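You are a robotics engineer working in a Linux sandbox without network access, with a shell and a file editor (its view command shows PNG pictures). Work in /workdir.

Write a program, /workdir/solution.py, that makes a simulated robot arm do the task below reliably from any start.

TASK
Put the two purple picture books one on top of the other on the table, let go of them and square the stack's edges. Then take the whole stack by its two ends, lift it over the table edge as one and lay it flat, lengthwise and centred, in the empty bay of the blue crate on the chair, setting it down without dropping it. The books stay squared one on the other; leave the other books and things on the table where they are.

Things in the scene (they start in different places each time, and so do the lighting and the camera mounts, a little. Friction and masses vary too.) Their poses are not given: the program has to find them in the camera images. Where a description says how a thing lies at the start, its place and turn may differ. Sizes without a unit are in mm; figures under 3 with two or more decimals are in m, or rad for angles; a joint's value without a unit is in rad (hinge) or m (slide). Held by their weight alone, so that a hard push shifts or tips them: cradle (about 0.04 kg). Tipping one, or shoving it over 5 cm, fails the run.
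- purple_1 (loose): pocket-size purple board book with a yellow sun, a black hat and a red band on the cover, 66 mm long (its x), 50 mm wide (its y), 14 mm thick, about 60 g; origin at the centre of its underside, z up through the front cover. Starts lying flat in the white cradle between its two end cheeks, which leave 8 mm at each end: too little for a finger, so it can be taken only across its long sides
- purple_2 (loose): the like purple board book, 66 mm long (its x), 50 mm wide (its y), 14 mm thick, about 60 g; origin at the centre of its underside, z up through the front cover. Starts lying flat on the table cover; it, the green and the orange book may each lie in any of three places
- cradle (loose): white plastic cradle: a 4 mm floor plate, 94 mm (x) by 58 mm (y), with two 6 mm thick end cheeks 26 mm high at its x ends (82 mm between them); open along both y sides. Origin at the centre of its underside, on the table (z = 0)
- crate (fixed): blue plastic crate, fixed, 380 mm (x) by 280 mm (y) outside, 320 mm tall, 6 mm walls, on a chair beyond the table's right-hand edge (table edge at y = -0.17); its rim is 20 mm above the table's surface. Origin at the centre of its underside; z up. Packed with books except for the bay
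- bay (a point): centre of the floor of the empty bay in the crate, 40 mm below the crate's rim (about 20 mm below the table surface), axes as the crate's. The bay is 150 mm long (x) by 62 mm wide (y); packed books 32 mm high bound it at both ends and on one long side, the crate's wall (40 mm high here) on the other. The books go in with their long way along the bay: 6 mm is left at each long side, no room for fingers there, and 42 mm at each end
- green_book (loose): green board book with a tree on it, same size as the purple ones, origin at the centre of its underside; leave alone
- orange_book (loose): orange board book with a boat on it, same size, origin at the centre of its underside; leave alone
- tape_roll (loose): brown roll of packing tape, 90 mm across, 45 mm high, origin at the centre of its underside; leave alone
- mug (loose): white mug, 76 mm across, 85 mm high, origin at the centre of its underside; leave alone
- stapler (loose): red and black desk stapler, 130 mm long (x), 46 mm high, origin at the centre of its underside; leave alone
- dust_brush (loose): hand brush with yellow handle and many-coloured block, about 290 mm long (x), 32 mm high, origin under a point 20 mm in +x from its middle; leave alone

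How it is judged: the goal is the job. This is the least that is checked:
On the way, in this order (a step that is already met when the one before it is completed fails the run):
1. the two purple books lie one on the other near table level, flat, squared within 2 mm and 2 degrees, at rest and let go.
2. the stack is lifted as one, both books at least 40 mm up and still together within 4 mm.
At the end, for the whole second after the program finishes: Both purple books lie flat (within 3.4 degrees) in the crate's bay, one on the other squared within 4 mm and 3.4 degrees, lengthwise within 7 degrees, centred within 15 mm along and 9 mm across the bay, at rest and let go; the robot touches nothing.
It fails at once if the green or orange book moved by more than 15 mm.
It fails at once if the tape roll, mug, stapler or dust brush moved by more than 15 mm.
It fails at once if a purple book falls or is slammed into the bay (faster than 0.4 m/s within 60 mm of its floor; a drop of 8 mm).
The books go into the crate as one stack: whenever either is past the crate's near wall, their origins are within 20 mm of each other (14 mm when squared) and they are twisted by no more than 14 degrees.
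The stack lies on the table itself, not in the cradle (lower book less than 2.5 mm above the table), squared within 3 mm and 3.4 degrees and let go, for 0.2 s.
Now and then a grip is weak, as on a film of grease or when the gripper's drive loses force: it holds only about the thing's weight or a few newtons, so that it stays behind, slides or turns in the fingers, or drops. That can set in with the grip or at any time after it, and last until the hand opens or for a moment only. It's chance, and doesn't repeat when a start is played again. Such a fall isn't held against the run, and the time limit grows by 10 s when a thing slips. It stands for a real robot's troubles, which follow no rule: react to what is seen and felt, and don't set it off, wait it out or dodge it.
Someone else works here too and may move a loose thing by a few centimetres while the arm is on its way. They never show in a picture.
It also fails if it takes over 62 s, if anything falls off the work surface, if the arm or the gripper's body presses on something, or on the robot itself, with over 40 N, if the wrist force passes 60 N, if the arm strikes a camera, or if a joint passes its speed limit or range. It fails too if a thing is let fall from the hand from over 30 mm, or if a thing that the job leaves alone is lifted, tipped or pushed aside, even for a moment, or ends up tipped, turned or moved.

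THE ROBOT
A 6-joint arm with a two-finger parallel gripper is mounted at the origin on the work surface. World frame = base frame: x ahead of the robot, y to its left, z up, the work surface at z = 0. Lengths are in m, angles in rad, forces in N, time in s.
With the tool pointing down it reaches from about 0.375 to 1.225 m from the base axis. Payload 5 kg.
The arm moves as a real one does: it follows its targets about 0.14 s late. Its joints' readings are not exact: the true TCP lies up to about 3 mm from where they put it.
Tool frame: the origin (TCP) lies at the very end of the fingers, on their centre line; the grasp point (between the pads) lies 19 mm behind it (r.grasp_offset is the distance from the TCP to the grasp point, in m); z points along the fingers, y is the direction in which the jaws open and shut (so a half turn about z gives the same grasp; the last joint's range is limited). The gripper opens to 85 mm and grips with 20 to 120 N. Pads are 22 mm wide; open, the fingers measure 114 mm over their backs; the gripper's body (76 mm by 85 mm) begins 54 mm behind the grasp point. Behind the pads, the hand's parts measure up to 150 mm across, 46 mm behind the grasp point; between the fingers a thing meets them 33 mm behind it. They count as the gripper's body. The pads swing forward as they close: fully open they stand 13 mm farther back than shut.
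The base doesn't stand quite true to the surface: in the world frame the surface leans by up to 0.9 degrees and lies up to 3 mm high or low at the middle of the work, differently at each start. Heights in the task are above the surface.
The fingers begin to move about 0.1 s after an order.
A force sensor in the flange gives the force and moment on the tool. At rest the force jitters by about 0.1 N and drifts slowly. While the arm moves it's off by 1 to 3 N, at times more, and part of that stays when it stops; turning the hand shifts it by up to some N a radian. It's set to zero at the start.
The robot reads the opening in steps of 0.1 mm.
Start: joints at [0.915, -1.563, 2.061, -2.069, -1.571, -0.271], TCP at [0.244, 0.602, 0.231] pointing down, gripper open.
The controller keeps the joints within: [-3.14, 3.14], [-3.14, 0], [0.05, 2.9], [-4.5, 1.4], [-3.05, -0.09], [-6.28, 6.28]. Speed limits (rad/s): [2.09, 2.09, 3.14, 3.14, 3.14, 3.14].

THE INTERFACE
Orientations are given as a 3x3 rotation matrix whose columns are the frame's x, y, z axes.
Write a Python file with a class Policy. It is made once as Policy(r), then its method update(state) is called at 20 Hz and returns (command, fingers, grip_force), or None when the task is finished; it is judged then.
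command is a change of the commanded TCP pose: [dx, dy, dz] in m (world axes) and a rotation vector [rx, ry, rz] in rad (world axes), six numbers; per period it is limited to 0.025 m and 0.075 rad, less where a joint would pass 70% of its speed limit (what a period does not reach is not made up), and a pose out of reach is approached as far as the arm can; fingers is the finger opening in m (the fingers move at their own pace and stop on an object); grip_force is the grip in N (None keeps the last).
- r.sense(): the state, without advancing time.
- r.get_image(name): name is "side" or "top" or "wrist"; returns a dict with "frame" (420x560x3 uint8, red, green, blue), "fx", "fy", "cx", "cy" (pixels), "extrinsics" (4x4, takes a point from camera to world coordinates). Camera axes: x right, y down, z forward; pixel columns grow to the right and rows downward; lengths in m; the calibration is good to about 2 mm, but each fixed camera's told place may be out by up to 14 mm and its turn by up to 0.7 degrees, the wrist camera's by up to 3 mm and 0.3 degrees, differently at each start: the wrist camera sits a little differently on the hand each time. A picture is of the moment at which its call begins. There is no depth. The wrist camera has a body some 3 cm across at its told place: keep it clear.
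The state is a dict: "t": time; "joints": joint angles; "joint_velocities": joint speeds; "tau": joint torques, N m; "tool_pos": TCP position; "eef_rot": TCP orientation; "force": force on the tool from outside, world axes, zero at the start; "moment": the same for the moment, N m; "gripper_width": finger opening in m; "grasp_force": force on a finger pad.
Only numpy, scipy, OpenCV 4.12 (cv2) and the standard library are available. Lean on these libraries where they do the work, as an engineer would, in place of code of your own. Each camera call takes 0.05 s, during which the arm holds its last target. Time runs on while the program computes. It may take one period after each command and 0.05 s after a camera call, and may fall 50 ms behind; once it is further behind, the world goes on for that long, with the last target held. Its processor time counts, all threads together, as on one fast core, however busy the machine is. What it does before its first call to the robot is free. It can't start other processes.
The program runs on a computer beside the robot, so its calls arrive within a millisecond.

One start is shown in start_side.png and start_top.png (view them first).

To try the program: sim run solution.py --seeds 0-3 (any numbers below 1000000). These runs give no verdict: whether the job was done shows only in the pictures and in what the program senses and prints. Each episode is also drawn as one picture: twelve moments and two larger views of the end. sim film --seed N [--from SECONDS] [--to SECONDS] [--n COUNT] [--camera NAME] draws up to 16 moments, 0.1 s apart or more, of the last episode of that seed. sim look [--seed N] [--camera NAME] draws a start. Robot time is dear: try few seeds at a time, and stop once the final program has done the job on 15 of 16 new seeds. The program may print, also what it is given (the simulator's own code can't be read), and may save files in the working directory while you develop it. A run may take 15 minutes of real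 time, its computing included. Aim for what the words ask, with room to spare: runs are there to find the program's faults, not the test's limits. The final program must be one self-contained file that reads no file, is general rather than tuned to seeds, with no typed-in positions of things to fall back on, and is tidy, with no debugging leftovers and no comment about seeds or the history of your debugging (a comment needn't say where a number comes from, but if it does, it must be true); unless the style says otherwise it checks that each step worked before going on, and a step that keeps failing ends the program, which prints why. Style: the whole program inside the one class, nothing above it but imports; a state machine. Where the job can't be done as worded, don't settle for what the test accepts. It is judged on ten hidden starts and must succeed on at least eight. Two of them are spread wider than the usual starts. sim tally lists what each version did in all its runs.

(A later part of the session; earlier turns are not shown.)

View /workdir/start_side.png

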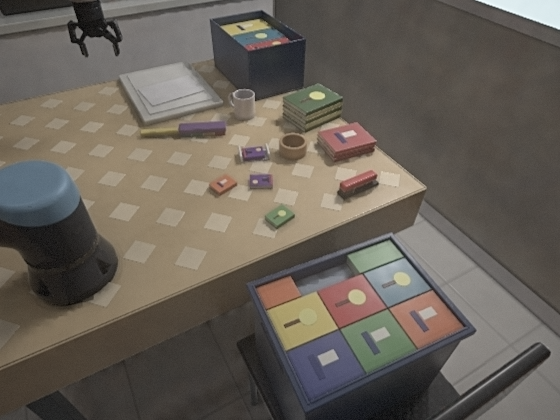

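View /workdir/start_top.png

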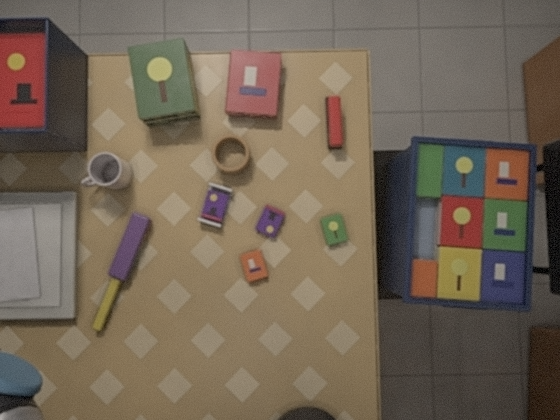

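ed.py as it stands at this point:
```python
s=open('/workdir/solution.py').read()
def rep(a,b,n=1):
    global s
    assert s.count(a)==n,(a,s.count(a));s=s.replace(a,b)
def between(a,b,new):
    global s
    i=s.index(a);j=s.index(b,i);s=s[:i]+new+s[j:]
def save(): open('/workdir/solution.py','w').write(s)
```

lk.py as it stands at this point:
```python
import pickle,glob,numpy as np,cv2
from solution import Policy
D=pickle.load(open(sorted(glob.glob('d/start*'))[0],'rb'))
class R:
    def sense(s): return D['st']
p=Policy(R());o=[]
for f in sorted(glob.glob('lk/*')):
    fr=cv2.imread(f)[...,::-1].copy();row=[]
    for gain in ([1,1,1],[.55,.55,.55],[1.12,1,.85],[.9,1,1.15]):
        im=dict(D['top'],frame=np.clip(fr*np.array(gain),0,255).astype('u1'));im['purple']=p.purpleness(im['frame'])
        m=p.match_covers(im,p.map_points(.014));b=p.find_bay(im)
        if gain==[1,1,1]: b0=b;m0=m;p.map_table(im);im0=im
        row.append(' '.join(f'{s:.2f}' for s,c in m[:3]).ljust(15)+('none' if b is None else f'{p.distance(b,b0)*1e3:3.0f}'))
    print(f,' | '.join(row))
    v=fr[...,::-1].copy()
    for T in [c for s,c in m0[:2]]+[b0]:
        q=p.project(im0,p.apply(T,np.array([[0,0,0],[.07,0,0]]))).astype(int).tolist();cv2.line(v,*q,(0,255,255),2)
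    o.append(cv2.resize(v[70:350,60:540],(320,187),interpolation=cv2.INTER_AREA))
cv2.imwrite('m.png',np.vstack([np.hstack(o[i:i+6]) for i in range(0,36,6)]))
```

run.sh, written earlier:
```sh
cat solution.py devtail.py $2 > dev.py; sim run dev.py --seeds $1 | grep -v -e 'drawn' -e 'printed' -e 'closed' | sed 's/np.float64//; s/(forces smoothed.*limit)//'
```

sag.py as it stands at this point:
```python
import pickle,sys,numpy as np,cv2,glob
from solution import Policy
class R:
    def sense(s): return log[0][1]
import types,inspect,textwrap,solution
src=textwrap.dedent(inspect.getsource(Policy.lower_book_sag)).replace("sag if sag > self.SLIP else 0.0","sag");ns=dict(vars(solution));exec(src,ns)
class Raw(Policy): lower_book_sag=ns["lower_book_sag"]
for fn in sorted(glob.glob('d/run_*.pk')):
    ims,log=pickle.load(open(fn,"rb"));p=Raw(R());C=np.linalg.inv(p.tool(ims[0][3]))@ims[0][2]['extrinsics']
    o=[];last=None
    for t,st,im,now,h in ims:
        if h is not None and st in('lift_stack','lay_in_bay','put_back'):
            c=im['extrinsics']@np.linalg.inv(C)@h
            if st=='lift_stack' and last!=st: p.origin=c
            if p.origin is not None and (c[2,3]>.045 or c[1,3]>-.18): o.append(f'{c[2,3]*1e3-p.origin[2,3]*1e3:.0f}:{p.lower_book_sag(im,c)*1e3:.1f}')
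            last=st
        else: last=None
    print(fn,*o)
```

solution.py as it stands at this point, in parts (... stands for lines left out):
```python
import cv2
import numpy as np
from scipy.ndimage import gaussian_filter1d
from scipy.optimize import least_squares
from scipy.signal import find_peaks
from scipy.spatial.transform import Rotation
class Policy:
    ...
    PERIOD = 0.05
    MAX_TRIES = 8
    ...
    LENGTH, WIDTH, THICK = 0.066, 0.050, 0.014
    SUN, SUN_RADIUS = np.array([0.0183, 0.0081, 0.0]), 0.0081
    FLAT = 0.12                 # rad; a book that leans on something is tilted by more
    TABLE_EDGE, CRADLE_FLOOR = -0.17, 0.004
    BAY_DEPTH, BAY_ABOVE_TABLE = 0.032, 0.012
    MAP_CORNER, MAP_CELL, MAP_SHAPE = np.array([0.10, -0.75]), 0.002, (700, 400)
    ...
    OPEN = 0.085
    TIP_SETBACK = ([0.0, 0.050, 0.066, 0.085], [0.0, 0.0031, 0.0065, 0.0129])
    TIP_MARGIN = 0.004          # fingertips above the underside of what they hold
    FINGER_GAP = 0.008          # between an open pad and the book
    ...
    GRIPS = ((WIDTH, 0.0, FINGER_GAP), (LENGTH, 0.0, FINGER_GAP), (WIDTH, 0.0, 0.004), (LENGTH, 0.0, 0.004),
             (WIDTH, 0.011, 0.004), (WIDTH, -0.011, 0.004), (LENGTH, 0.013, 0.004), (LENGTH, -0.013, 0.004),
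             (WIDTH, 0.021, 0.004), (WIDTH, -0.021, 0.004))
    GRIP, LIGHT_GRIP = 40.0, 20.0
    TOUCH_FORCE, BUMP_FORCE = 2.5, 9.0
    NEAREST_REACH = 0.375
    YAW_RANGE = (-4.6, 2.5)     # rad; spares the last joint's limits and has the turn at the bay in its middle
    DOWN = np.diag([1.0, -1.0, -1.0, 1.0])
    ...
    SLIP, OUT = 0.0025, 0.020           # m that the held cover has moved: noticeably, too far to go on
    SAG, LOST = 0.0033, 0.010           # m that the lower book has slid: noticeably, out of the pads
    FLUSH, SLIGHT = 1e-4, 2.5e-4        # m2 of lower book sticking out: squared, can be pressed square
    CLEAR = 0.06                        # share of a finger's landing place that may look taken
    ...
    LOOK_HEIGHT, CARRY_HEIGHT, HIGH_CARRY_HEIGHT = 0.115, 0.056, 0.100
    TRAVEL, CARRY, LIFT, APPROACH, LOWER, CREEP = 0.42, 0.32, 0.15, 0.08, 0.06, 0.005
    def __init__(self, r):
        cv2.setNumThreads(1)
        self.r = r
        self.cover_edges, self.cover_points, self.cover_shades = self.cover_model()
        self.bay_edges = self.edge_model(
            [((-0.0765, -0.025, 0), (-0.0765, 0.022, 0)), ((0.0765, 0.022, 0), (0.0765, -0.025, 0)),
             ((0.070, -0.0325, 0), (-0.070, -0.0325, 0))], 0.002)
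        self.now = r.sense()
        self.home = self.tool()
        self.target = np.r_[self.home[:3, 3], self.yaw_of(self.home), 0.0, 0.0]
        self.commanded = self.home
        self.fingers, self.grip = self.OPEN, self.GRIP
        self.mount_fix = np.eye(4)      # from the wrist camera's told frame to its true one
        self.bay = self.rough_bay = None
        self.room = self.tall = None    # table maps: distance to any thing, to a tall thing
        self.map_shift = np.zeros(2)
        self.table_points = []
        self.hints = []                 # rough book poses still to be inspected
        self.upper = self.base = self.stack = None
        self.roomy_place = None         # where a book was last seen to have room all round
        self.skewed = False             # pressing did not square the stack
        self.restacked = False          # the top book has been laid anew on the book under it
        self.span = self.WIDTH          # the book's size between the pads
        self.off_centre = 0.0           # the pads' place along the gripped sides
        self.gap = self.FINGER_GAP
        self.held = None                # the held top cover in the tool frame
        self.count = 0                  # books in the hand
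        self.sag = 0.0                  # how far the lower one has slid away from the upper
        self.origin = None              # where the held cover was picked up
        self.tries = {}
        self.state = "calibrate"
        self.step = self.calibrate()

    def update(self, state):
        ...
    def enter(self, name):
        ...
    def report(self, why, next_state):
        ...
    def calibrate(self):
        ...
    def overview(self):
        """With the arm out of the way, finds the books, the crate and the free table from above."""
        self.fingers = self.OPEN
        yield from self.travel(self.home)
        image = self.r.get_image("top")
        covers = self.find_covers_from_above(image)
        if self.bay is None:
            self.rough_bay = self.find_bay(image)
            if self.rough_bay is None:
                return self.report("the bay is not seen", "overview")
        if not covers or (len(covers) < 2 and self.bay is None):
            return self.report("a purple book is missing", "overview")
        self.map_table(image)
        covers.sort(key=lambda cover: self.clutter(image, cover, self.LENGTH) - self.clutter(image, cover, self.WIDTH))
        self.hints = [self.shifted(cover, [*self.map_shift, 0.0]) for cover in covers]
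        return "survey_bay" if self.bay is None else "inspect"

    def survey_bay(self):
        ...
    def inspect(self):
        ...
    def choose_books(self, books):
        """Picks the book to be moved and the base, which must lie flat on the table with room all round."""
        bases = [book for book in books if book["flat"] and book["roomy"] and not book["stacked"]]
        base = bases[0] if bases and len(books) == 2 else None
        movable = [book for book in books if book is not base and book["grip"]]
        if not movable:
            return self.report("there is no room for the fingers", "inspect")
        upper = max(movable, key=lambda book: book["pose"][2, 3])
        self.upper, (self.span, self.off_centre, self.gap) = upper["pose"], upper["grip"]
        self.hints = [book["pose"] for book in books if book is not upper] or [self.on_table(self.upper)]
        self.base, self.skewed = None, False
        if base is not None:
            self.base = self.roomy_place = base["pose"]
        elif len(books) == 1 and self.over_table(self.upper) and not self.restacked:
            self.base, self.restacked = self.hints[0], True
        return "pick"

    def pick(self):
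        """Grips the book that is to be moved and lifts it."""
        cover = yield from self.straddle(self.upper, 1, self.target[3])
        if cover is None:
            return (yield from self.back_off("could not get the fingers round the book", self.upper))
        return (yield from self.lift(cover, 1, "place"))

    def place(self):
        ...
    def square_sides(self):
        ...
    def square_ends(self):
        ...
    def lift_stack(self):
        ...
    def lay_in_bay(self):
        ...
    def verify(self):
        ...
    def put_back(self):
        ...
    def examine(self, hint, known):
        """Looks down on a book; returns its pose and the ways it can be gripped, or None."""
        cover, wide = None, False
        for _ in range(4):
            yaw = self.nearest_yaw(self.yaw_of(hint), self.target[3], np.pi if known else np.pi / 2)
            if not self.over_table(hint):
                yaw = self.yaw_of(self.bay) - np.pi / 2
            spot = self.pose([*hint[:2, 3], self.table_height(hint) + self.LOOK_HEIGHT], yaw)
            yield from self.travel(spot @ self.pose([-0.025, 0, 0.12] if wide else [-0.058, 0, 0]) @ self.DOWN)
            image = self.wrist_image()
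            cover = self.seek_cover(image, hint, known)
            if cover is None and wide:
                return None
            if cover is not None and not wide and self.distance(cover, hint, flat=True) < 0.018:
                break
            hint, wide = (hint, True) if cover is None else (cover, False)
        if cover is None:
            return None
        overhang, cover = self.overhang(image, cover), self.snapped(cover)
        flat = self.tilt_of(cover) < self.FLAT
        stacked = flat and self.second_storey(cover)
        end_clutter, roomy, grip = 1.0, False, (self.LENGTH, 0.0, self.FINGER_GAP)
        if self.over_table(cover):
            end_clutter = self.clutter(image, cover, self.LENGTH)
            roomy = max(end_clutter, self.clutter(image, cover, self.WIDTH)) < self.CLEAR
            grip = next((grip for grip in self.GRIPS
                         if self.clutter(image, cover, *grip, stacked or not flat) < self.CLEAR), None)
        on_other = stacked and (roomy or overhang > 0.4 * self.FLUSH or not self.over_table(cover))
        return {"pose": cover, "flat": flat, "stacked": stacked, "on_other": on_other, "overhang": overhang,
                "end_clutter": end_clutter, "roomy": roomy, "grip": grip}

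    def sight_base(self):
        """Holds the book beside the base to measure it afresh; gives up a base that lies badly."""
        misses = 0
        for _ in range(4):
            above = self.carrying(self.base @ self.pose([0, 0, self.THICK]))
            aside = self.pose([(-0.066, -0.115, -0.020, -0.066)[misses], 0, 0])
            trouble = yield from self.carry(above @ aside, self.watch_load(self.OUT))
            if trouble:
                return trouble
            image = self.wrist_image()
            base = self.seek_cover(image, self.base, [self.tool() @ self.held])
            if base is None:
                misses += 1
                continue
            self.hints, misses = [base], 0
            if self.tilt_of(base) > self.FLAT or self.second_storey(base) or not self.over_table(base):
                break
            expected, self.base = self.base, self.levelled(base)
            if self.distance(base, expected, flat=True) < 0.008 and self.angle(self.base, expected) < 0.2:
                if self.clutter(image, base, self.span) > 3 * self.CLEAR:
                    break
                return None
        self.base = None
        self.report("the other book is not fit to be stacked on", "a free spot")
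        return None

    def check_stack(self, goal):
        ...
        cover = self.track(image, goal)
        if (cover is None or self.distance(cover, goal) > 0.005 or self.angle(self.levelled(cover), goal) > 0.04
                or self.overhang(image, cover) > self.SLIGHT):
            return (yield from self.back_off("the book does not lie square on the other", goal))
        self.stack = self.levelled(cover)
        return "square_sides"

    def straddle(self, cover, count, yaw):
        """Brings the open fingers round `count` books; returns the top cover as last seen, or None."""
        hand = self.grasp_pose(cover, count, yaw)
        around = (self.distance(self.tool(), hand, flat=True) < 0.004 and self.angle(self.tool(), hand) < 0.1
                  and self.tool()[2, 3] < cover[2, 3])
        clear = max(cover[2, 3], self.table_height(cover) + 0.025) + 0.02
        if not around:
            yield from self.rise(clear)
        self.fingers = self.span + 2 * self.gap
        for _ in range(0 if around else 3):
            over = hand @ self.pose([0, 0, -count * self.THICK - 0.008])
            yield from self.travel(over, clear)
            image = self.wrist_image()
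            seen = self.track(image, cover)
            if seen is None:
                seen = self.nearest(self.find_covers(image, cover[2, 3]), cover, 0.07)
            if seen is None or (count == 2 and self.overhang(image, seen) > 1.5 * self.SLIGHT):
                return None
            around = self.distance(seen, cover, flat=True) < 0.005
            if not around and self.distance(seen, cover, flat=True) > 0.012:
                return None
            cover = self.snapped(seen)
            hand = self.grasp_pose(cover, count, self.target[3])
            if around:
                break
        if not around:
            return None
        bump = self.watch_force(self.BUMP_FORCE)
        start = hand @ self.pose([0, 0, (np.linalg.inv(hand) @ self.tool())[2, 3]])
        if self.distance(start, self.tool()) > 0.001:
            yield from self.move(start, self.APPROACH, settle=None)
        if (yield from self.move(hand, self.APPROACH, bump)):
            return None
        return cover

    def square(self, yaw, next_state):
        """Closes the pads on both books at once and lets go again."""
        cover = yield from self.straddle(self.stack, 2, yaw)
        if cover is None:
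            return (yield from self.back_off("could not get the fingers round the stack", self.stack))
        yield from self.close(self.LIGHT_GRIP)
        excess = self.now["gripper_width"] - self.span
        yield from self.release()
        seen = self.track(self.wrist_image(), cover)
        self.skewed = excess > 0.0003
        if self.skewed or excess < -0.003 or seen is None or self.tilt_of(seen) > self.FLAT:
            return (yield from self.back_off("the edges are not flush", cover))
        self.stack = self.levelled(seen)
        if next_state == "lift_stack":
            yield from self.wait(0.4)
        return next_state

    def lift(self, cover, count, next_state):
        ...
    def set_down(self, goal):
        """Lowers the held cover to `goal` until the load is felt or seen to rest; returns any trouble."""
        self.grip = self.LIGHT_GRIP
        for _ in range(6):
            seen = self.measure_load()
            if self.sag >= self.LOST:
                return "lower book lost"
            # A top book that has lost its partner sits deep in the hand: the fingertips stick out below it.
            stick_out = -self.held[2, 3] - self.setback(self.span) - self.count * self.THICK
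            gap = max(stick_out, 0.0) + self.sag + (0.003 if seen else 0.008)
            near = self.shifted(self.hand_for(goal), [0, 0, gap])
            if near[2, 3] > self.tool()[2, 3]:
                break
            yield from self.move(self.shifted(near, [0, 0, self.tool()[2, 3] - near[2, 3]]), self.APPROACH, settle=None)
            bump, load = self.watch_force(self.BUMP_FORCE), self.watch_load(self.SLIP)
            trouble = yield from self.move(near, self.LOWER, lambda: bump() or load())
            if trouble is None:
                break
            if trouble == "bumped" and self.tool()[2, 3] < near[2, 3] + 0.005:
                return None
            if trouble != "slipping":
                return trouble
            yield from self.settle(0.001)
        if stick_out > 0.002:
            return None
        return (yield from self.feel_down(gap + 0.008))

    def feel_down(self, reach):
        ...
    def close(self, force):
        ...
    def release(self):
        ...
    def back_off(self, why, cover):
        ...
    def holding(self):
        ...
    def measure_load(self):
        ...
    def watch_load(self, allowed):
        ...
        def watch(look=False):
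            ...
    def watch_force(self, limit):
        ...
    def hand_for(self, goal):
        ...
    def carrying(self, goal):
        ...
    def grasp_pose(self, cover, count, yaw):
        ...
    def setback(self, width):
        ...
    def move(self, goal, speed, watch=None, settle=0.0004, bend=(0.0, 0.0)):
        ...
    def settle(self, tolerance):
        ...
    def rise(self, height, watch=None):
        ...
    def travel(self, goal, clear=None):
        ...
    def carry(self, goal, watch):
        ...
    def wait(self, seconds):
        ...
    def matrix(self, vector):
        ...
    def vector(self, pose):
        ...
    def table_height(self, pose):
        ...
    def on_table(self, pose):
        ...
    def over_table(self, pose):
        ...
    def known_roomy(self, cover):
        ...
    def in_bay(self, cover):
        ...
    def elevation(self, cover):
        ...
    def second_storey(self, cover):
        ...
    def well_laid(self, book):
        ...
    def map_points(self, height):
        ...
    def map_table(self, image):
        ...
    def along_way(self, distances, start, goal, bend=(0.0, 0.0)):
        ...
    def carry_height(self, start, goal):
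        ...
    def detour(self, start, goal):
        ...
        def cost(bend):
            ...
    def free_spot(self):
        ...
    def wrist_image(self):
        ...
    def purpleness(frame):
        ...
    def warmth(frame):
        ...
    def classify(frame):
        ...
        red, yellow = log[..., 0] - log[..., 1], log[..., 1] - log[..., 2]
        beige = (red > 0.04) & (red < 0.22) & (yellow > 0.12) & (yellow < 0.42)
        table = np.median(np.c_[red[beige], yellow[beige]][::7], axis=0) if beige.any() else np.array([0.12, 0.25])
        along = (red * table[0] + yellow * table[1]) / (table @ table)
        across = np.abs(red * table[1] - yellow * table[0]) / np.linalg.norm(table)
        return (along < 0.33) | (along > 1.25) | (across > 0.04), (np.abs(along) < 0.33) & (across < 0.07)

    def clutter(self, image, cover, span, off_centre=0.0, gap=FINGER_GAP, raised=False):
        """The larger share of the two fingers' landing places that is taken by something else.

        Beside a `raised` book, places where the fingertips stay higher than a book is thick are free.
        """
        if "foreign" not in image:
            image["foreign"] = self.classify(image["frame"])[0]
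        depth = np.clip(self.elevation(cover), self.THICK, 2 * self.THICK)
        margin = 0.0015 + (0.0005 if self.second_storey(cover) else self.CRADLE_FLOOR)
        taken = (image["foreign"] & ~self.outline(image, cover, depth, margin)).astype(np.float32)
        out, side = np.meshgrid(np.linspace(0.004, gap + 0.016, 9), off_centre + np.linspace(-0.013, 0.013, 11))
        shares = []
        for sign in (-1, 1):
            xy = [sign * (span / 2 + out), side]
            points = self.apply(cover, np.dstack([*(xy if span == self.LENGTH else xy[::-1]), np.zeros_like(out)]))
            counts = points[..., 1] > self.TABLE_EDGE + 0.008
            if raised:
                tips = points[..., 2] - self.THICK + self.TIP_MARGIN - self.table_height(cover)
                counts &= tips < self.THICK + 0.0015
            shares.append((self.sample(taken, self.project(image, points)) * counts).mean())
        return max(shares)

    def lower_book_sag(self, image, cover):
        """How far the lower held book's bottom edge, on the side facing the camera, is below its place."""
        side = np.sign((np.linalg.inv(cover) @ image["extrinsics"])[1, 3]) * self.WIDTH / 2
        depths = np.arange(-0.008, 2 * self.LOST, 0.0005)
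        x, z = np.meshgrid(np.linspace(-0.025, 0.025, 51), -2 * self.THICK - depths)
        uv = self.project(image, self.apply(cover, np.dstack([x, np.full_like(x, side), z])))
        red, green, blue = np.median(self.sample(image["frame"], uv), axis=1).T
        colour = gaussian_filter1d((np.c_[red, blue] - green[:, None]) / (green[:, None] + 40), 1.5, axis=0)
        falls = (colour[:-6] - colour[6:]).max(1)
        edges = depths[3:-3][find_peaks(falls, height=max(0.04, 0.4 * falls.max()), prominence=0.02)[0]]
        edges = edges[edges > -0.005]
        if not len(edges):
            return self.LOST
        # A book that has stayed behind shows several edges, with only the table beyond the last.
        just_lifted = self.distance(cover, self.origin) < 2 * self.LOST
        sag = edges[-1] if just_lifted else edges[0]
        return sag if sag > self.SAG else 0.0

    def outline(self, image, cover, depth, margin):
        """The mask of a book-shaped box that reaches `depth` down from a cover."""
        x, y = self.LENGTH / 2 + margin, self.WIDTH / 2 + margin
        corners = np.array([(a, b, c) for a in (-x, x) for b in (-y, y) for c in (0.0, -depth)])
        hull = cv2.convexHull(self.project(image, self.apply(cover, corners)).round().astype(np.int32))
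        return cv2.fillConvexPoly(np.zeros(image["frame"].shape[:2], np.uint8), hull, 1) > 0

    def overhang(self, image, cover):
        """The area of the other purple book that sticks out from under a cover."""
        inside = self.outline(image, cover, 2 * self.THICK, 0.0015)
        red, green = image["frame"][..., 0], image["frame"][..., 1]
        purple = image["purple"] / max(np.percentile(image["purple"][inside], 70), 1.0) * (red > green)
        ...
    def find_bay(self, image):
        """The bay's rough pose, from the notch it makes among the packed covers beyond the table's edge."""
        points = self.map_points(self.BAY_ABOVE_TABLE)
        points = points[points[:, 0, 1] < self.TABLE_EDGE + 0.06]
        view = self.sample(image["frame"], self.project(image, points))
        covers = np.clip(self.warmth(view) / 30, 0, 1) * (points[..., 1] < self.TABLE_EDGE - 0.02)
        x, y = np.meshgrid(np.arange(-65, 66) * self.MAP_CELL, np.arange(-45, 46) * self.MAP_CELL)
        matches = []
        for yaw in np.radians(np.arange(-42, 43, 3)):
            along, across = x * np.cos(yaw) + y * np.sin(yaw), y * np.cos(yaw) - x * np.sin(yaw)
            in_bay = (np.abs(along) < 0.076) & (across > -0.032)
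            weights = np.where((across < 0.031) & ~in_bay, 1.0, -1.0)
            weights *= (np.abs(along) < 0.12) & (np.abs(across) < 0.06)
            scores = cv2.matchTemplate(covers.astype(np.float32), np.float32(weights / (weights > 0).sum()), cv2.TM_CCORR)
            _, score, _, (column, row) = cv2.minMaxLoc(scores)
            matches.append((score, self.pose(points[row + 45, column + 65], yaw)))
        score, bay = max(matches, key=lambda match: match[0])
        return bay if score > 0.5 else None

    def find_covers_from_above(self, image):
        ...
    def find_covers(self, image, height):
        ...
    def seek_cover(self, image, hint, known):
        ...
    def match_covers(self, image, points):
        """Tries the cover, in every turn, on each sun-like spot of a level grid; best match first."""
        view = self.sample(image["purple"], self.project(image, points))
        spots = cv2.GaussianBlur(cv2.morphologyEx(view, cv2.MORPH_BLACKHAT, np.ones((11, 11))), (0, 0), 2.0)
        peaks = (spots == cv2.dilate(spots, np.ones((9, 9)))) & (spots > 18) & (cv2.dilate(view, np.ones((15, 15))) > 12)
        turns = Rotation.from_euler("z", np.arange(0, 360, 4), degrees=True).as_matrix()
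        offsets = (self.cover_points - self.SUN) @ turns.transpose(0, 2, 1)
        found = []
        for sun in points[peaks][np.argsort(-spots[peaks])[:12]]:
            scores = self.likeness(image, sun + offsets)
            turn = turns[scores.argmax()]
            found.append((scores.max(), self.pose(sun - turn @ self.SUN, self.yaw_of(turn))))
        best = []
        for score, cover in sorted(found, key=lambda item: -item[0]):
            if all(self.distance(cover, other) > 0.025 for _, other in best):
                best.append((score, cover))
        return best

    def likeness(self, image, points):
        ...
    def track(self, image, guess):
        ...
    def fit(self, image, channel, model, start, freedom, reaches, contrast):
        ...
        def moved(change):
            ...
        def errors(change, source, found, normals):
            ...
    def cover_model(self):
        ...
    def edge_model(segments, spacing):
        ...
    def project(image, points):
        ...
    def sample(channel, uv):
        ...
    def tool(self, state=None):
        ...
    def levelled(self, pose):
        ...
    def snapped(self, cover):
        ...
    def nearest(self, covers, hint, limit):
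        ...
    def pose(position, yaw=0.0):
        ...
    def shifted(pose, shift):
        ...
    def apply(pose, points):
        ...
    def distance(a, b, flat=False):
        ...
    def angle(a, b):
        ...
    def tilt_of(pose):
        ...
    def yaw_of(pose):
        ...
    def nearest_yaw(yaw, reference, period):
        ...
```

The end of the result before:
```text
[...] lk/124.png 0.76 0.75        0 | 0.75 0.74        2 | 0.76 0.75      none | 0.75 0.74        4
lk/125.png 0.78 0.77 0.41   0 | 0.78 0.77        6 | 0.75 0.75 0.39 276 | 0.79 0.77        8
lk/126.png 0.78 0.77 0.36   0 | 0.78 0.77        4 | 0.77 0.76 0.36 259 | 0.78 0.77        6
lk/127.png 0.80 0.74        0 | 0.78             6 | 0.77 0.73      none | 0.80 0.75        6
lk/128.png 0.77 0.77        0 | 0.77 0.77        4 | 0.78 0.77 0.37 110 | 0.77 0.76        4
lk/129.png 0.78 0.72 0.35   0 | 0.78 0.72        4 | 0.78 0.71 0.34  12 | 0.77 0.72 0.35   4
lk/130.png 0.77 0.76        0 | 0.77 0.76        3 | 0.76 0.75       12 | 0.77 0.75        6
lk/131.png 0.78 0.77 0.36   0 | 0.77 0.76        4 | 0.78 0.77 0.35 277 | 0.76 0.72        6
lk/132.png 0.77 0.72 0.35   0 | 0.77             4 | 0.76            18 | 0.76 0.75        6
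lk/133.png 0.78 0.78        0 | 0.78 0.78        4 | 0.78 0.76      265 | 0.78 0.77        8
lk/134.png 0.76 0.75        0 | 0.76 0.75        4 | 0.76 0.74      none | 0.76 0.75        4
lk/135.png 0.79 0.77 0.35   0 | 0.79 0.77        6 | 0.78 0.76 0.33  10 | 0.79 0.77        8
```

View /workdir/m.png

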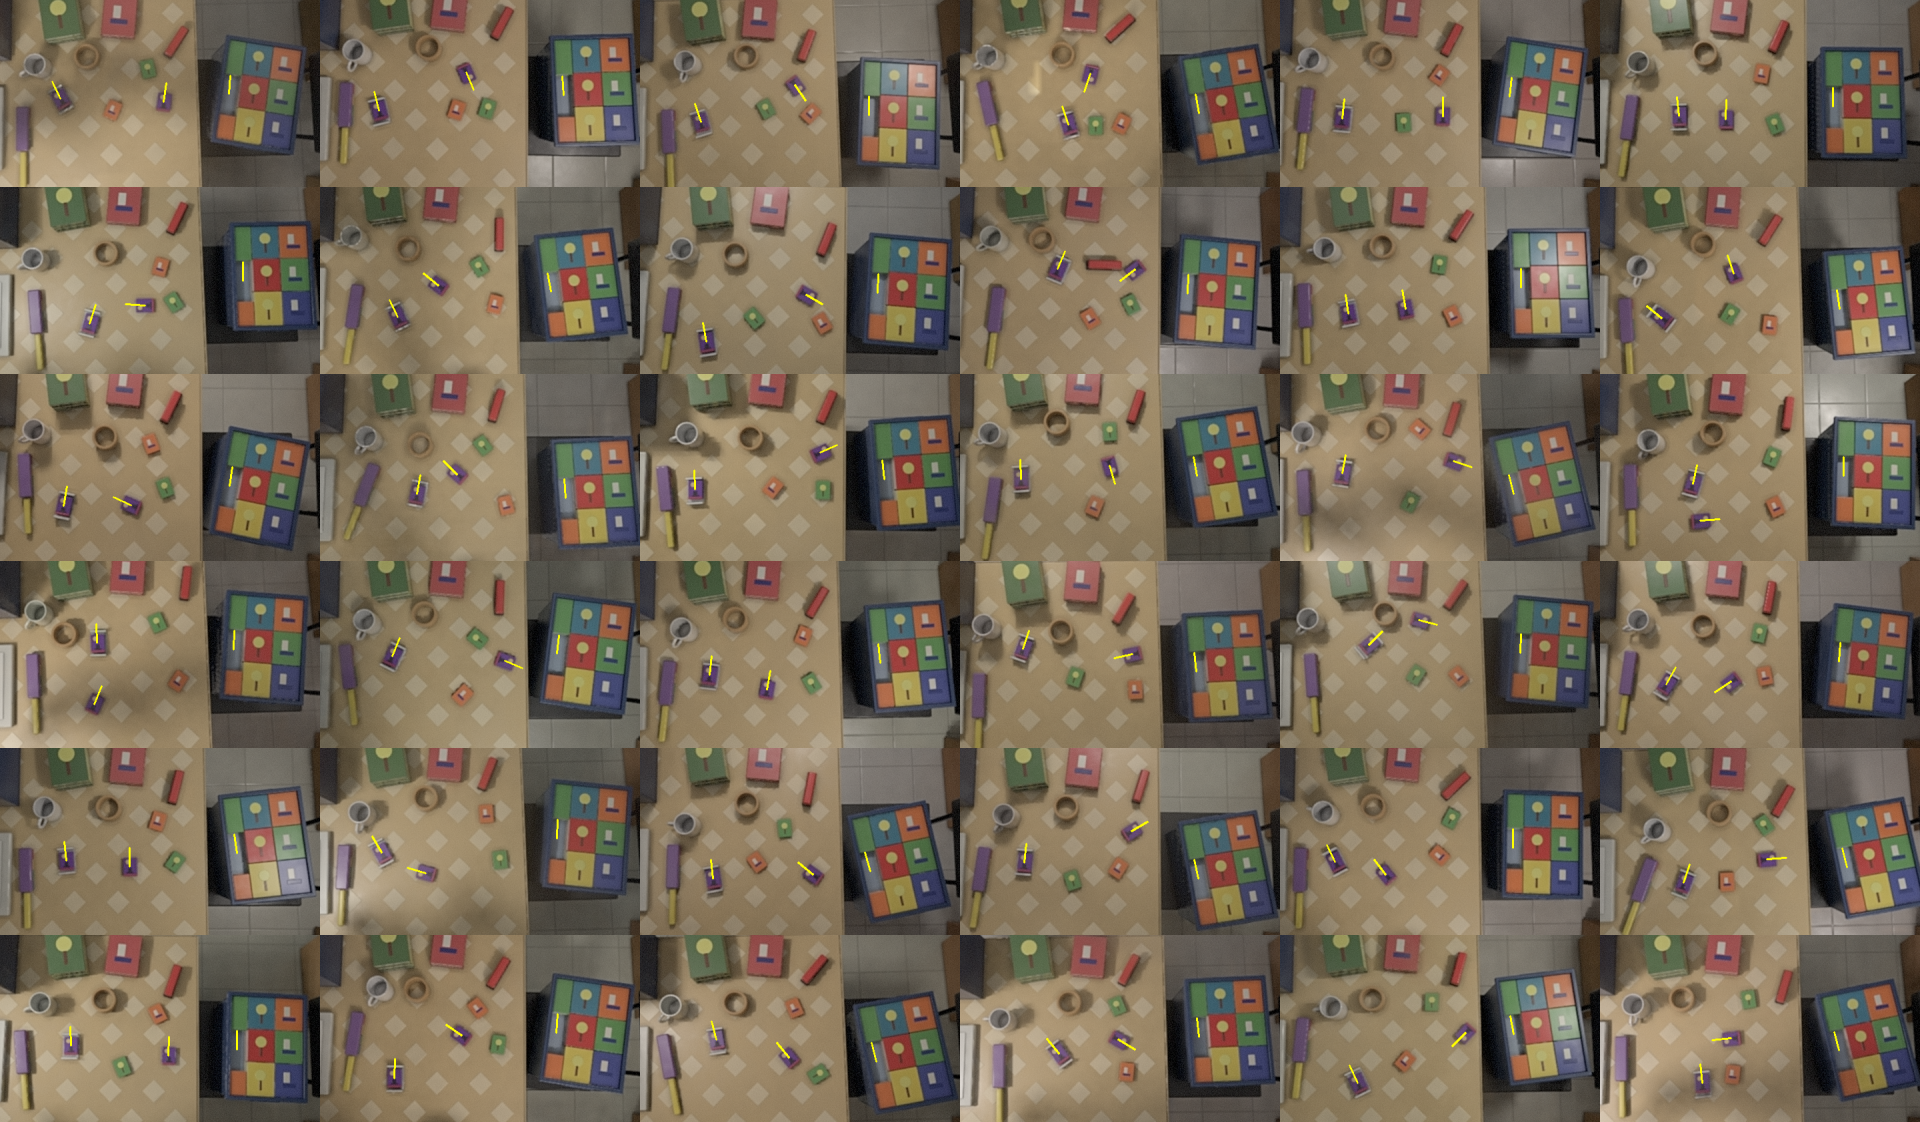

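```bash
cd /workdir; python3 - <<'E'
from ed import *
rep("(spots > 18) & (cv2.dilate(view, np.ones((15, 15))) > 12)","(spots > 8) & (cv2.dilate(view, np.ones((15, 15))) > 6)")
rep("[:12]]","[:20]]")
rep("covers = np.clip(self.warmth(view) / 30, 0, 1) * (points","covers = np.clip(8 * (self.warmth(view) / (view.max(2) + 20.0) - 0.14), 0, 1) * (points")
save()
E
python3 lk.py | awk 'NR%2' ; rm d/run_*; for s in 109 106 122 108; do sh run.sh $s > o_$s.txt; cat o_$s.txt; done
```

```text
lk/100.png 0.79 0.77 0.37   0 | 0.79 0.77 0.37   2 | 0.79 0.77      273 | 0.79 0.76 0.49   6
lk/102.png 0.79 0.76 0.37   0 | 0.79 0.76 0.37   0 | 0.79 0.76      255 | 0.78 0.76 0.37   7
lk/104.png 0.78 0.78 0.35   0 | 0.78 0.78 0.35   2 | 0.78 0.77        6 | 0.77 0.77 0.36   7
lk/106.png 0.79 0.75 0.35   0 | 0.79 0.75        2 | 0.78 0.75 0.34  10 | 0.78 0.75 0.36   4
lk/108.png 0.78 0.77 0.33   0 | 0.78 0.77 0.33   0 | 0.76 0.74 0.32  11 | 0.77 0.76 0.36   6
lk/110.png 0.77 0.76 0.36   0 | 0.77 0.76        0 | 0.76 0.75        8 | 0.77 0.75 0.36 none
lk/112.png 0.76 0.75 0.36   0 | 0.76 0.75 0.36   0 | 0.75 0.74 0.33  13 | 0.76 0.76 0.42   4
lk/114.png 0.75 0.75 0.42   0 | 0.75 0.75 0.38   2 | 0.74 0.73 0.36  12 | 0.76 0.75 0.39   4
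lk/116.png 0.76 0.75 0.42   0 | 0.76 0.75 0.41   0 | 0.75 0.74 0.39 261 | 0.76 0.75 0.47   7
lk/118.png 0.77 0.72 0.41   0 | 0.77 0.72 0.41   0 | 0.77 0.71 0.38  10 | 0.77 0.73 0.43   6
lk/120.png 0.79 0.78 0.35   0 | 0.78 0.78 0.37   0 | 0.78 0.78 0.37   8 | 0.78 0.76 0.36   4
lk/122.png 0.78 0.78 0.36   0 | 0.78 0.78 0.36   2 | 0.78 0.77       12 | 0.78 0.77 0.43   6
lk/124.png 0.76 0.75 0.37   0 | 0.75 0.74        3 | 0.76 0.75        6 | 0.75 0.74 0.34 none
lk/126.png 0.78 0.77 0.44   0 | 0.78 0.77 0.44   0 | 0.77 0.76 0.36  10 | 0.78 0.77 0.50   6
lk/128.png 0.77 0.77 0.41   0 | 0.77 0.77 0.41   2 | 0.78 0.77 0.37   6 | 0.77 0.76 0.43   4
lk/130.png 0.77 0.76 0.37   0 | 0.77 0.76 0.37   0 | 0.76 0.75 0.36  12 | 0.77 0.75 0.37   4
lk/132.png 0.77 0.72 0.35   0 | 0.77 0.72 0.33   0 | 0.76 0.67 0.34  11 | 0.76 0.75 0.50   4
lk/134.png 0.76 0.75 0.37   0 | 0.76 0.75 0.36   2 | 0.76 0.74        8 | 0.76 0.75 0.37   6
seed 109: ran (22.79 s, 0.09 s of it while the program computed)
  peaks : {'wrist_N': 2.12, 'joint_speed': 0.49}
    d/run_97324214147.pk
     3.04 bay ('[ 520.3 -277.5   18.8]', '[-3.4  0. ]') shift [ 0.3 20.5] mount [-2.6  0.1  1.5]
     4.19 examine (('[604.6 -79.7  16.7]', '[128.7   0. ]'), np.True_, False, (0.05, 0.0, 0.008), 0, (9.9))
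     5.34 examine (('[599.6 201.5  16.8]', '[-20.9   0. ]'), np.False_, False, None, 0, (9.9))
    5.3 s, inspect: there is no room for the fingers -> inspect
     6.49 examine (('[604.6 -79.8  16.8]', '[128.7   0. ]'), np.True_, np.False_, (0.05, 0.0, 0.008), 0, (13.8))
     7.64 examine (('[599.6 201.5  16.7]', '[-20.8   0. ]'), np.False_, np.False_, None, 0, (17.8))
    7.6 s, inspect: there is no room for the fingers -> inspect
     8.79 examine (('[604.6 -79.8  16.6]', '[128.7   0. ]'), np.True_, np.False_, (0.05, 0.0, 0.008), 0, (13.6))
     9.94 examine (('[599.6 201.5  16.6]', '[-20.8   0. ]'), np.False_, np.False_, None, 0, (17.8))
    9.9 s, inspect: there is no room for the fingers -> inspect
    11.09 examine (('[604.6 -79.8  16.6]', '[128.7   0. ]'), np.True_, np.False_, (0.05, 0.0, 0.008), 0, (13.6))
    12.24 examine (('[599.6 201.5  16.7]', '[-20.8   0. ]'), np.False_, np.False_, None, 0, (17.9))
    12.2 s, inspect: there is no room for the fingers -> inspect
    13.39 examine (('[604.6 -79.8  16.6]', '[128.7   0. ]'), np.True_, np.False_, (0.05, 0.0, 0.008), 0, (13.6))
    14.54 examine (('[599.6 201.5  16.5]', '[-20.8   0. ]'), np.False_, np.False_, None, 0, (17.7))
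    14.5 s, inspect: there is no room for the fingers -> inspect
    15.69 examine (('[604.6 -79.8  16.6]', '[128.7   0. ]'), np.True_, np.False_, (0.05, 0.0, 0.008), 0, (13.6))
    16.84 examine (('[599.6 201.6  16.6]', '[-20.8   0. ]'), np.False_, np.False_, None, 0, (17.8))
    16.8 s, inspect: there is no room for the fingers -> inspect
    17.99 examine (('[604.6 -79.8  16.6]', '[128.7   0. ]'), np.True_, np.False_, (0.05, 0.0, 0.008), 0, (13.6))
    19.14 examine (('[599.6 201.5  16.5]', '[-20.8   0. ]'), np.False_, np.False_, None, 0, (17.7))
    19.1 s, inspect: there is no room for the fingers -> inspect
    20.29 examine (('[604.6 -79.8  16.6]', '[128.7   0. ]'), np.True_, np.False_, (0.05, 0.0, 0.008), 0, (13.6))
    21.44 examine (('[599.6 201.5  16.6]', '[-20.8   0. ]'), np.False_, np.False_, None, 0, (17.8))
    21.4 s, inspect: there is no room for the fingers -> inspect
    giving up: step 'inspect' keeps failing
    timeline overview@0.1 survey_bay@0.1 inspect@3.0 inspect@5.3 inspect@7.6 inspect@9.9 inspect@12.2 inspect@14.5 inspect@16.8 inspect@19.1 inspect@21.4
1 run
seed 106: stopped at 62.00 s: out of time (62.0 s, 0.35 s of it while the program computed)
  peaks : {'wrist_N': 56.89, 'joint_speed': 0.55}
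    d/run_26797026159.pk
     3.13 bay ('[ 559.9 -323.     8.8]', '[-0.2  0. ]') shift [1.9 5. ] mount [-0.3 -0.9  2.1]
     4.68 examine (('[479.7  45.   10.2]', '[89.4  0. ]'), np.True_, False, (0.05, 0.0, 0.008), 0, (13.4))
     6.18 examine (('[417.7 247.2  16.2]', '[-17.4   0. ]'), np.False_, False, (0.05, 0.0, 0.008), 0, (19.4))
    14.13 set_down None err [0.1 0.2 1.2] held ('[-0.   0.3 13.1]', '[-0.1  0.6]') sag 0.0 Fz [ 0.2 -0.1  0.3  5.9]
    20.9 s, lift_stack: lower book lost -> put_back
    23.28 set_down None err [ 0.2 -0.1 -0.1] held ('[ 0.2  0.2 30.6]', '[90.  1.]') sag 0.0 Fz [-0.8 -0.7 -0.7 13.6]
    36.33 set_down lower book lost err [-0.   0.1 37.1] held ('[ 0.2  0.1 30.6]', '[89.9  1.1]') sag 0.01 Fz [-0.6 -0.2 -0.2 -0.4]
    36.3 s, lay_in_bay: lower book lost -> put_back
    36.7 s, put_back: the lower book is no longer held -> place
    40.4 s, place: the other book is not fit to be stacked on -> a free spot
    43.99 set_down None err [ 0.1 -0.  16.2] held ('[ 0.2  0.1 30.6]', '[89.8  1.4]') sag 0.0 Fz [-0.8 -0.  -0.  60.3]
    45.34 examine (('[545.6 159.4  26.4]', '[-0.2  0. ]'), np.True_, np.True_, (0.05, 0.0, 0.008), 0, (29.2))
    57.84 set_down lower book lost err [-0.   0.  37.2] held ('[-0.3  0.1 30.7]', '[90.   0.5]') sag 0.01500000000000002 Fz [-0.4  0.2 -0.  -0.3]
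    57.8 s, lay_in_bay: lower book lost -> put_back
    58.2 s, put_back: the lower book is no longer held -> place
    timeline overview@0.1 survey_bay@0.1 inspect@3.1 pick@6.2 place@9.1 square_sides@14.4 square_ends@15.6 lift_stack@19.9 put_back@20.9 square_sides@23.5 square_ends@27.4 lift_stack@31.7 lay_in_bay@33.0 put_back@36.3 place@36.7 inspect@44.2 square_sides@45.3 square_ends@48.7 lift_stack@53.0 lay_in_bay@54.3 put_back@57.8 place@58.2
    61.9 s, place: the other book is not fit to be stacked on -> a free spot
1 run
seed 122: ran (29.52 s, 0.07 s of it while the program computed)
  peaks : {'wrist_N': 8.33, 'joint_speed': 0.48}; upsets: ['purple_2 was moved 25 mm at 3.9 s']
    d/run_28013032633.pk
     3.07 bay ('[ 554.4 -313.9   13.6]', '[-6.2  0. ]') shift [14.4  6.1] mount [-0.4 -1.1 -0.7]
     5.17 examine (('[685.6  38.6  13.8]', '[-107.7    0. ]'), np.True_, False, (0.05, 0.0, 0.008), 0, (12.2))
     6.47 examine (('[600.7 253.4  15.3]', '[-49.9   0. ]'), np.False_, False, (0.05, 0.0, 0.008), 0, (13.7))
    14.07 set_down None err [-0.  -0.1 -0.9] held ('[-0.1  0.4 13.2]', '[-0.1  0.5]') sag 0.0 Fz [-0.4 -0.3 -0.4  4.8]
    26.22 set_down None err [ 0.  -0.1 -0.2] held ('[-0.   0.4 30.2]', '[-90.1   0.6]') sag 0.0 Fz [-1.  -0.9 -0.9  4.7]
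    28.17 FINAL (('[-0.2 -1.1 -4.7]', '[-179.8    0. ]'), 0)
    28.2 s, verify: the stack lies in the bay -> done
    timeline overview@0.1 survey_bay@0.1 inspect@3.1 pick@6.5 place@9.5 square_sides@14.4 square_ends@15.6 lift_stack@19.9 lay_in_bay@21.2 verify@26.5 done@28.2
1 run
seed 108: ran (31.24 s, 0.09 s of it while the program computed)
  peaks : {'wrist_N': 11.54, 'joint_speed': 0.59}; upsets: ['purple_2 was moved 27 mm at 1.8 s']
    d/run_92055253234.pk
     3.04 bay ('[ 551.4 -289.7   11.9]', '[-2.8  0. ]') shift [-2.6  8.3] mount [ 0.4 -2.3 -1.1]
     4.84 examine (('[523.5 -51.9  13.7]', '[-118.4    0. ]'), np.True_, False, (0.05, 0.0, 0.008), 0, (13.7))
     6.24 examine (('[360.4 317.6  18. ]', '[11.6  0. ]'), np.False_, False, (0.05, 0.0, 0.008), 0, (18.1))
    16.39 set_down None err [0.1 0.  0.8] held ('[-0.2  0.4 12.7]', '[180.   1.]') sag 0.0 Fz [0.1 0.3 2.  3.4]
    27.94 set_down None err [ 0.   0.  -0.4] held ('[-0.3  0.4 29.8]', '[-90.2   0.7]') sag 0.0 Fz [-0.8 -0.8  0.4  4.4]
    29.89 FINAL (('[-0.5 -1.4 -4.3]', '[-180.    0.]'), 0)
    29.9 s, verify: the stack lies in the bay -> done
    timeline overview@0.1 survey_bay@0.1 inspect@3.0 pick@6.2 place@9.3 square_sides@16.6 square_ends@17.8 lift_stack@22.2 lay_in_bay@23.5 verify@28.2 done@29.9
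1 run
```

```bash
cd /workdir; python3 - <<'E'
import pickle,numpy as np,cv2
from solution import Policy
np.set_printoptions(precision=2,suppress=True,linewidth=250)
class R:
    def sense(s): return log[0][1]
ims,log=pickle.load(open('d/run_97324214147.pk','rb'));p=Policy(R())
im=[i for i in ims if 5<i[0]<5.5][-1][2];f=im['frame'][...,::-1].copy();g=f.copy();g[p.classify(im['frame'])[0]]=(255,0,0)
print(im['frame'][100:110,150:160].mean((0,1)),im['frame'][100:110,330:340].mean((0,1)))
o=[f,g]
ims,log=pickle.load(open('d/run_26797026159.pk','rb'));ims+=pickle.load(open('d/run_26797026159.pk2','rb'))[0];C=np.linalg.inv(p.tool(ims[0][3]))@ims[0][2]['extrinsics'];row=[]
for t,st,im,now,h in ims:
    if h is not None and (20<t<21.5 or 35<t<36.8):
        c=im['extrinsics']@np.linalg.inv(C)@h;p.origin=p.pose([0,0,0]);sg=np.sign(h[0,1]);s=p.lower_book_sag(im,c)
        d,x=np.meshgrid(np.arange(-.005,.05,.0005),np.arange(-.04,.04,.0005),indexing='ij')
        uv=p.project(im,p.apply(c,np.dstack([x,0*x+sg*.025,-d])));S=p.sample(im['frame'],uv);r=S[...,::-1].copy();cv2.putText(r,f'{t:.1f} {s*1e3:.0f}',(0,105),0,.5,(0,255,255));row.append(r)
        if s and len(o)<3:o.append(im['frame'][...,::-1])
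        if s: print(t,np.median(S[:,30:-30],1)[46:90:3].T)
row=row[:20]+[row[0]*0]*(20-len(row));B=np.vstack([np.hstack(row[:10]),np.hstack(row[10:])])
cv2.imwrite('m.png',np.vstack([np.hstack(o)[:,:1600],B]))
E
```

View /workdir/m.png

```text
[145.89 130.14 101.59] [167.13 155.91 133.88]
20.8833 [[121.  122.  122.5 123.  123.5 123.  121.  124.  106.  108.  107.5 108.5 108.5 107.5 107.5]
 [ 99.  100.  101.5 102.  102.  102.  101.  107.   89.5  93.   92.5  94.5  94.5  93.5  93.5]
 [ 98.   98.   98.5  98.5 100.   99.5  95.5  99.   80.   81.   79.   80.   79.   78.   77. ]]
20.8833 [[120.  122.  123.  123.  124.  122.  121.  126.5 108.5 109.  108.5 109.5 110.5 106.5 107. ]
 [ 98.5 100.5 102.  102.  103.5 102.  101.  108.5  92.   93.5  94.   95.5  96.5  92.5  93. ]
 [ 98.   98.5  99.   99.  100.  100.   96.  101.   82.   80.5  80.   80.   81.   77.5  77.5]]
36.3333 [[ 98.5  97.  104.  110.  111.  107.  102.  112.   99.   84.   85.   83.5  82.5  80.5  81. ]
 [ 63.   65.   76.   87.   90.   87.5  83.   93.5  80.   66.5  66.5  65.5  64.   64.   63.5]
 [ 82.5  81.   90.5  99.  100.   97.   93.  103.5  90.5  77.   77.5  75.   74.5  73.   73. ]]
36.3333 [[107.5 111.  110.  111.  108.  106.  102.  112.5  98.   81.5  82.   83.   83.5  83.5  81.5]
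 [ 80.   85.   85.   88.   85.   84.   81.5  91.   76.5  58.   57.5  60.   61.   60.5  61. ]
 [ 94.   97.   97.5  99.   95.   94.   92.  101.   87.5  69.5  69.5  70.5  71.   71.   70. ]]
36.6833 [[ 96.   96.  104.  110.  110.5 108.  101.  112.  101.   86.   86.   84.   81.5  79.   81. ]
 [ 58.5  63.   76.   86.   89.5  88.5  83.   93.   83.   69.   68.5  66.5  65.5  65.   65.5]
 [ 79.   80.   90.5  98.  100.   98.   92.  103.   93.   80.   79.5  76.5  74.   73.5  73. ]]
36.6833 [[ 96.5  97.  105.  110.  110.  110.5 103.  112.  101.5  86.   89.   85.5  82.5  82.   80.5]
 [ 57.5  61.   75.   86.   89.   90.5  85.   93.   84.   70.   72.   69.5  66.   66.   65. ]
 [ 78.   80.   90.   98.   99.  100.   94.  104.   94.   80.   82.   80.   77.   75.   74.5]]
```

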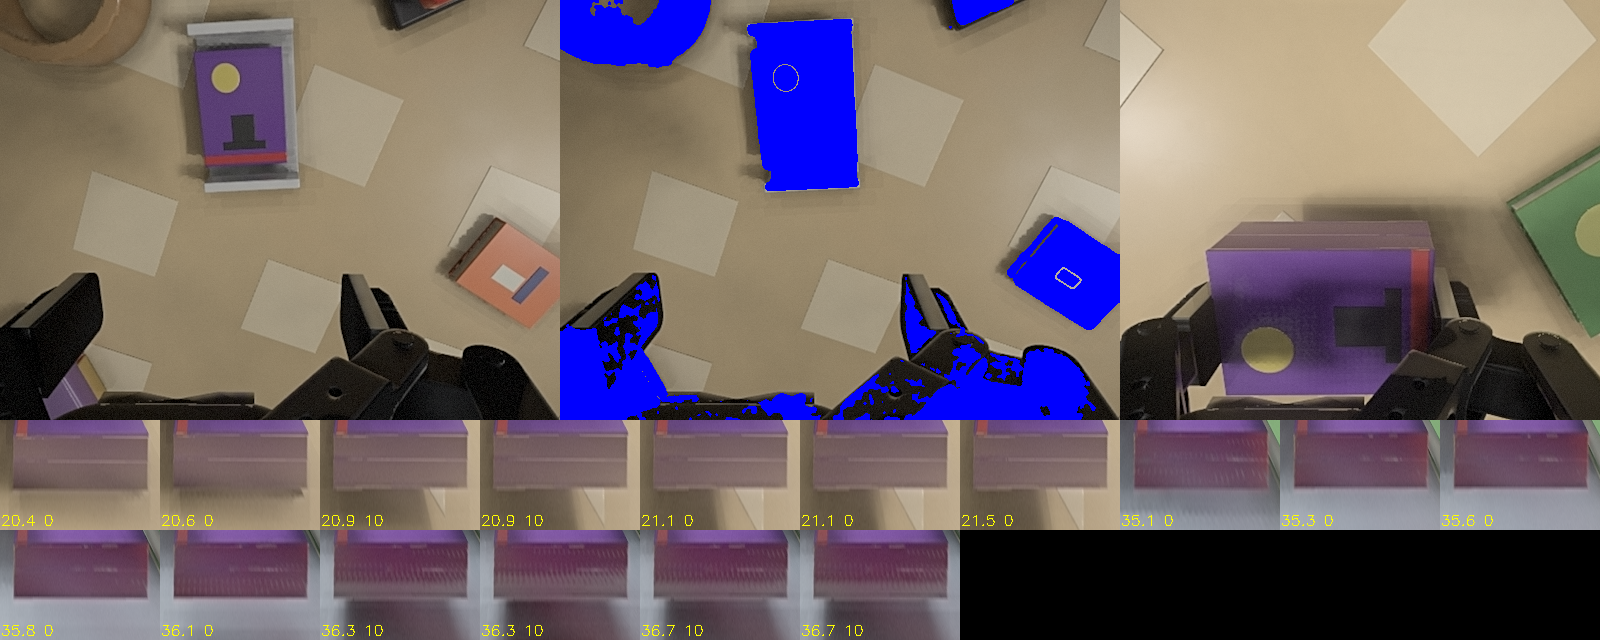

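```bash
cd /workdir; python3 - <<'E'
from ed import *
between("    def lower_book_sag","    def outline",'''    def lower_book_sag(self, image, cover):
        """How far the lower held book's bottom edge, on the side facing the camera, is below its place."""
        side = np.sign((np.linalg.inv(cover) @ image["extrinsics"])[1, 3]) * self.WIDTH / 2
        depths = np.arange(-0.020, 2 * self.LOST, 0.0005)
        x, z = np.meshgrid(np.linspace(-0.025, 0.025, 51), -2 * self.THICK - depths)
        uv = self.project(image, self.apply(cover, np.dstack([x, np.full_like(x, side), z])))
        colours = gaussian_filter1d(np.median(self.sample(image["frame"], uv), axis=1), 1.5, axis=0)
        purple = (colours[:, ::2] - colours[:, 1:2]) / (colours[:, 1:2] + 40)
        depths = depths[3:-3]
        falls = (purple[:-6] - purple[6:]).max(1) * (depths > -0.007)
        edges = depths[find_peaks(falls, height=max(0.04, 0.4 * falls.max()), prominence=0.02)[0]]
        edges = edges[edges > -0.005]
        lifted = self.distance(cover, self.origin)
        if lifted < 2 * self.LOST:
            # A book that has stayed behind shows several edges, with only the table beyond the last.
            sag = max(edges[edges < lifted + self.SAG], default=lifted * (len(edges) == 0))
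        else:
            # The glossy spine can mirror its surroundings, so any clear step in the right place will do.
            steps = np.linalg.norm(colours[:-6] - colours[6:], axis=1)
            under_upper, under_lower = (steps[np.abs(depths - at) < 0.0028].max() for at in (-self.THICK, 0.0))
            there = under_lower > 0.3 * under_upper or under_upper < 15
            sag = 0.0 if there else min(edges, default=self.LOST)
        return sag if sag > self.SAG else 0.0

''')
rep('''            gap = max(stick_out, 0.0) + self.sag + (0.003 if seen else 0.008)
''','''            gap = (self.THICK if stick_out > 0.002 else self.sag) + (0.003 if seen else 0.008)
''')
rep('''        if stick_out > 0.002:
            return None
        return (yield from self.feel_down(gap + 0.008))
''','''        if stick_out > 0.002:
            yield from self.feel_down(self.target[2] - self.hand_for(goal)[2, 3] - stick_out - 0.003)
            return None
        return (yield from self.feel_down(gap + 0.008))
''')
between("        end_clutter, roomy, grip = 1.0","        on_other =",'''        end_clutter, roomy, grip, doubtful = 1.0, False, (self.LENGTH, 0.0, self.FINGER_GAP), True
        if self.over_table(cover):
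            ends, sides = (self.clutter(image, cover, span) for span in (self.LENGTH, self.WIDTH))
            end_clutter, roomy = min(ends), max(ends + sides) < self.CLEAR
            cradled = flat and not stacked and end_clutter > 0.25
            taken = [max(self.clutter(image, cover, *grip, stacked or not flat, cradled)) for grip in self.GRIPS]
            best = np.argmin(np.maximum(taken, self.CLEAR))
            grip, doubtful = self.GRIPS[best] if taken[best] < 0.3 else None, taken[best] > self.CLEAR
''')
rep('"roomy": roomy, "grip": grip}','"roomy": roomy, "grip": grip, "doubtful": doubtful}')
rep("covers.sort(key=lambda cover: self.clutter(image, cover, self.LENGTH) - self.clutter(image, cover, self.WIDTH))",
    "covers.sort(key=lambda cover: sum(self.clutter(image, cover, self.LENGTH))\n                    - sum(self.clutter(image, cover, self.WIDTH)))")
rep("if self.clutter(image, base, self.span) > 3","if max(self.clutter(image, base, self.span)) > 3")
between("    def clutter(self","        out, side = np.meshgrid",'''    def clutter(self, image, cover, span, off_centre=0.0, gap=FINGER_GAP, raised=False, cradled=False):
        """The shares of the two fingers' landing places that are taken by something else.

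        Beside a `raised` book, places where the fingertips stay higher than a book is thick are free.
        So is the floor plate along the sides of a `cradled` one.
        """
        if "foreign" not in image:
            image["foreign"] = self.classify(image["frame"])[0]
        depth = np.clip(self.elevation(cover), self.THICK, 2 * self.THICK)
        margin = 0.012 if cradled and span == self.WIDTH else 0.003
        taken = (image["foreign"] & ~self.outline(image, cover, depth, margin)).astype(np.float32)
''')
rep("        return max(shares)\n","        return shares\n")
rep('''        self.base, self.skewed = None, False
''','''        self.base, self.skewed, self.doubtful = None, False, upper["doubtful"]
''')
rep('''        self.gap = self.FINGER_GAP
''','''        self.gap = self.FINGER_GAP
        self.doubtful = False           # the fingers' landing places did not look quite clear
''')
rep("self.straddle(self.upper, 1, self.target[3])","self.straddle(self.upper, 1, self.target[3], self.CREEP if self.doubtful else self.APPROACH)")
rep("self.straddle(self.stack, 2, yaw)","self.straddle(self.stack, 2, yaw, self.APPROACH)")
rep("def straddle(self, cover, count, yaw):","def straddle(self, cover, count, yaw, speed):")
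rep("self.move(hand, self.APPROACH, bump)","self.move(hand, speed, bump)")
save()
E
cat > sag.py <<'E'
import pickle,sys,numpy as np,cv2,glob,inspect,textwrap,solution,os
from solution import Policy
class R:
    def sense(s): return log[0][1]
src=textwrap.dedent(inspect.getsource(Policy.lower_book_sag)).replace("        there =","        self.q=(under_lower/under_upper,under_upper)\n        there =");ns=dict(vars(solution));exec(src,ns)
class Raw(Policy): lower_book_sag=ns["lower_book_sag"]
for fn in sorted(glob.glob('d/run_*.pk')):
    ims,log=pickle.load(open(fn,'rb'));p=Raw(R());C=np.linalg.inv(p.tool(ims[0][3]))@ims[0][2]['extrinsics']
    if os.path.exists(fn+'2'): ims+=pickle.load(open(fn+'2','rb'))[0]
    pos=[];neg=[];q=[];last=None
    for t,st,im,now,h in ims:
        if h is not None and st in('lift_stack','lay_in_bay','put_back'):
            c=im['extrinsics']@np.linalg.inv(C)@h
            if st=='lift_stack' and last!=st: p.origin=c
            if p.origin is not None and (c[2,3]>.045 or c[1,3]>-.18):
                p.q=(9,9);pos.append(round(p.lower_book_sag(im,c)*1e3));q.append(p.q[0])
                if p.distance(c,p.origin)>.04: neg.append(round(p.lower_book_sag(im,c@p.pose([0,0,-.014]))*1e3))
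            last=st
        else: last=None
    if pos: print(fn,'present',*pos,'| min ratio',round(min(q),2),'\n   absent',*neg)
E
python3 sag.py
cat > cl.py <<'E'
import pickle,numpy as np,glob
from solution import Policy
np.set_printoptions(precision=2,suppress=True,linewidth=250)
class R:
    def sense(s): return log[0][1]
for fn in sorted(glob.glob('d/run_*.pk')):
  ims,log=pickle.load(open(fn,'rb'));p=Policy(R())
  for t,st,im,now,h in ims:
    if st=='inspect' and t<7.5:
        im['purple']=p.purpleness(im['frame']);c=p.seek_cover(im,p.shifted(p.tool(now)@p.pose([.058,0,0]),[0,0,-.1]),[])
        if c is None or p.distance(c,p.tool(now)@p.pose([.058,0,0]),True)>.018: continue
        c=p.levelled(c);e=p.clutter(im,c,.066);print(np.array(e),np.array(p.clutter(im,c,.05)),np.array(p.clutter(im,c,.05,cradled=min(e)>.25)),end='   ||  ')
  print()
E
python3 cl.py
```

```text
d/run_26797026159.pk present 0 0 0 0 0 0 0 0 0 0 0 0 0 0 0 0 0 0 0 0 0 0 0 0 0 0 0 0 0 0 0 0 0 0 0 0 0 0 0 0 0 0 0 0 0 0 0 0 0 0 | min ratio 0.88 
   absent 10 10 10 10 10 10 0 10 10 10 0 10 10 0 10 10 10 10 10 10 10 10 10 10 10 10 0 0 0 10 10 10 10
d/run_28013032633.pk present 0 0 0 0 0 0 0 0 0 0 0 0 0 0 0 0 0 0 | min ratio 0.74 
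   absent 10 10 10 10 10 10 10 10 10 10 10 10 10 10 10
d/run_92055253234.pk present 0 0 0 0 0 0 0 0 0 0 0 0 0 0 0 | min ratio 0.71 
   absent 10 10 10 10 10 10 10 10 10 10 10 10
[0. 0.] [0. 0.] [0. 0.]   ||  [0.47 0.61] [0.14 0.  ] [0. 0.]   ||  
[0. 0.] [0. 0.] [0. 0.]   ||  [0.76 0.41] [0.11 0.  ] [0. 0.]   ||  
[0. 0.] [0.07 0.  ] [0.07 0.  ]   ||  [0.56 0.61] [0. 0.] [0. 0.]   ||  
[0. 0.] [0. 0.] [0. 0.]   ||  [0.56 0.56] [0.2 0. ] [0. 0.]   ||  [0. 0.] [0. 0.] [0. 0.]   ||
```

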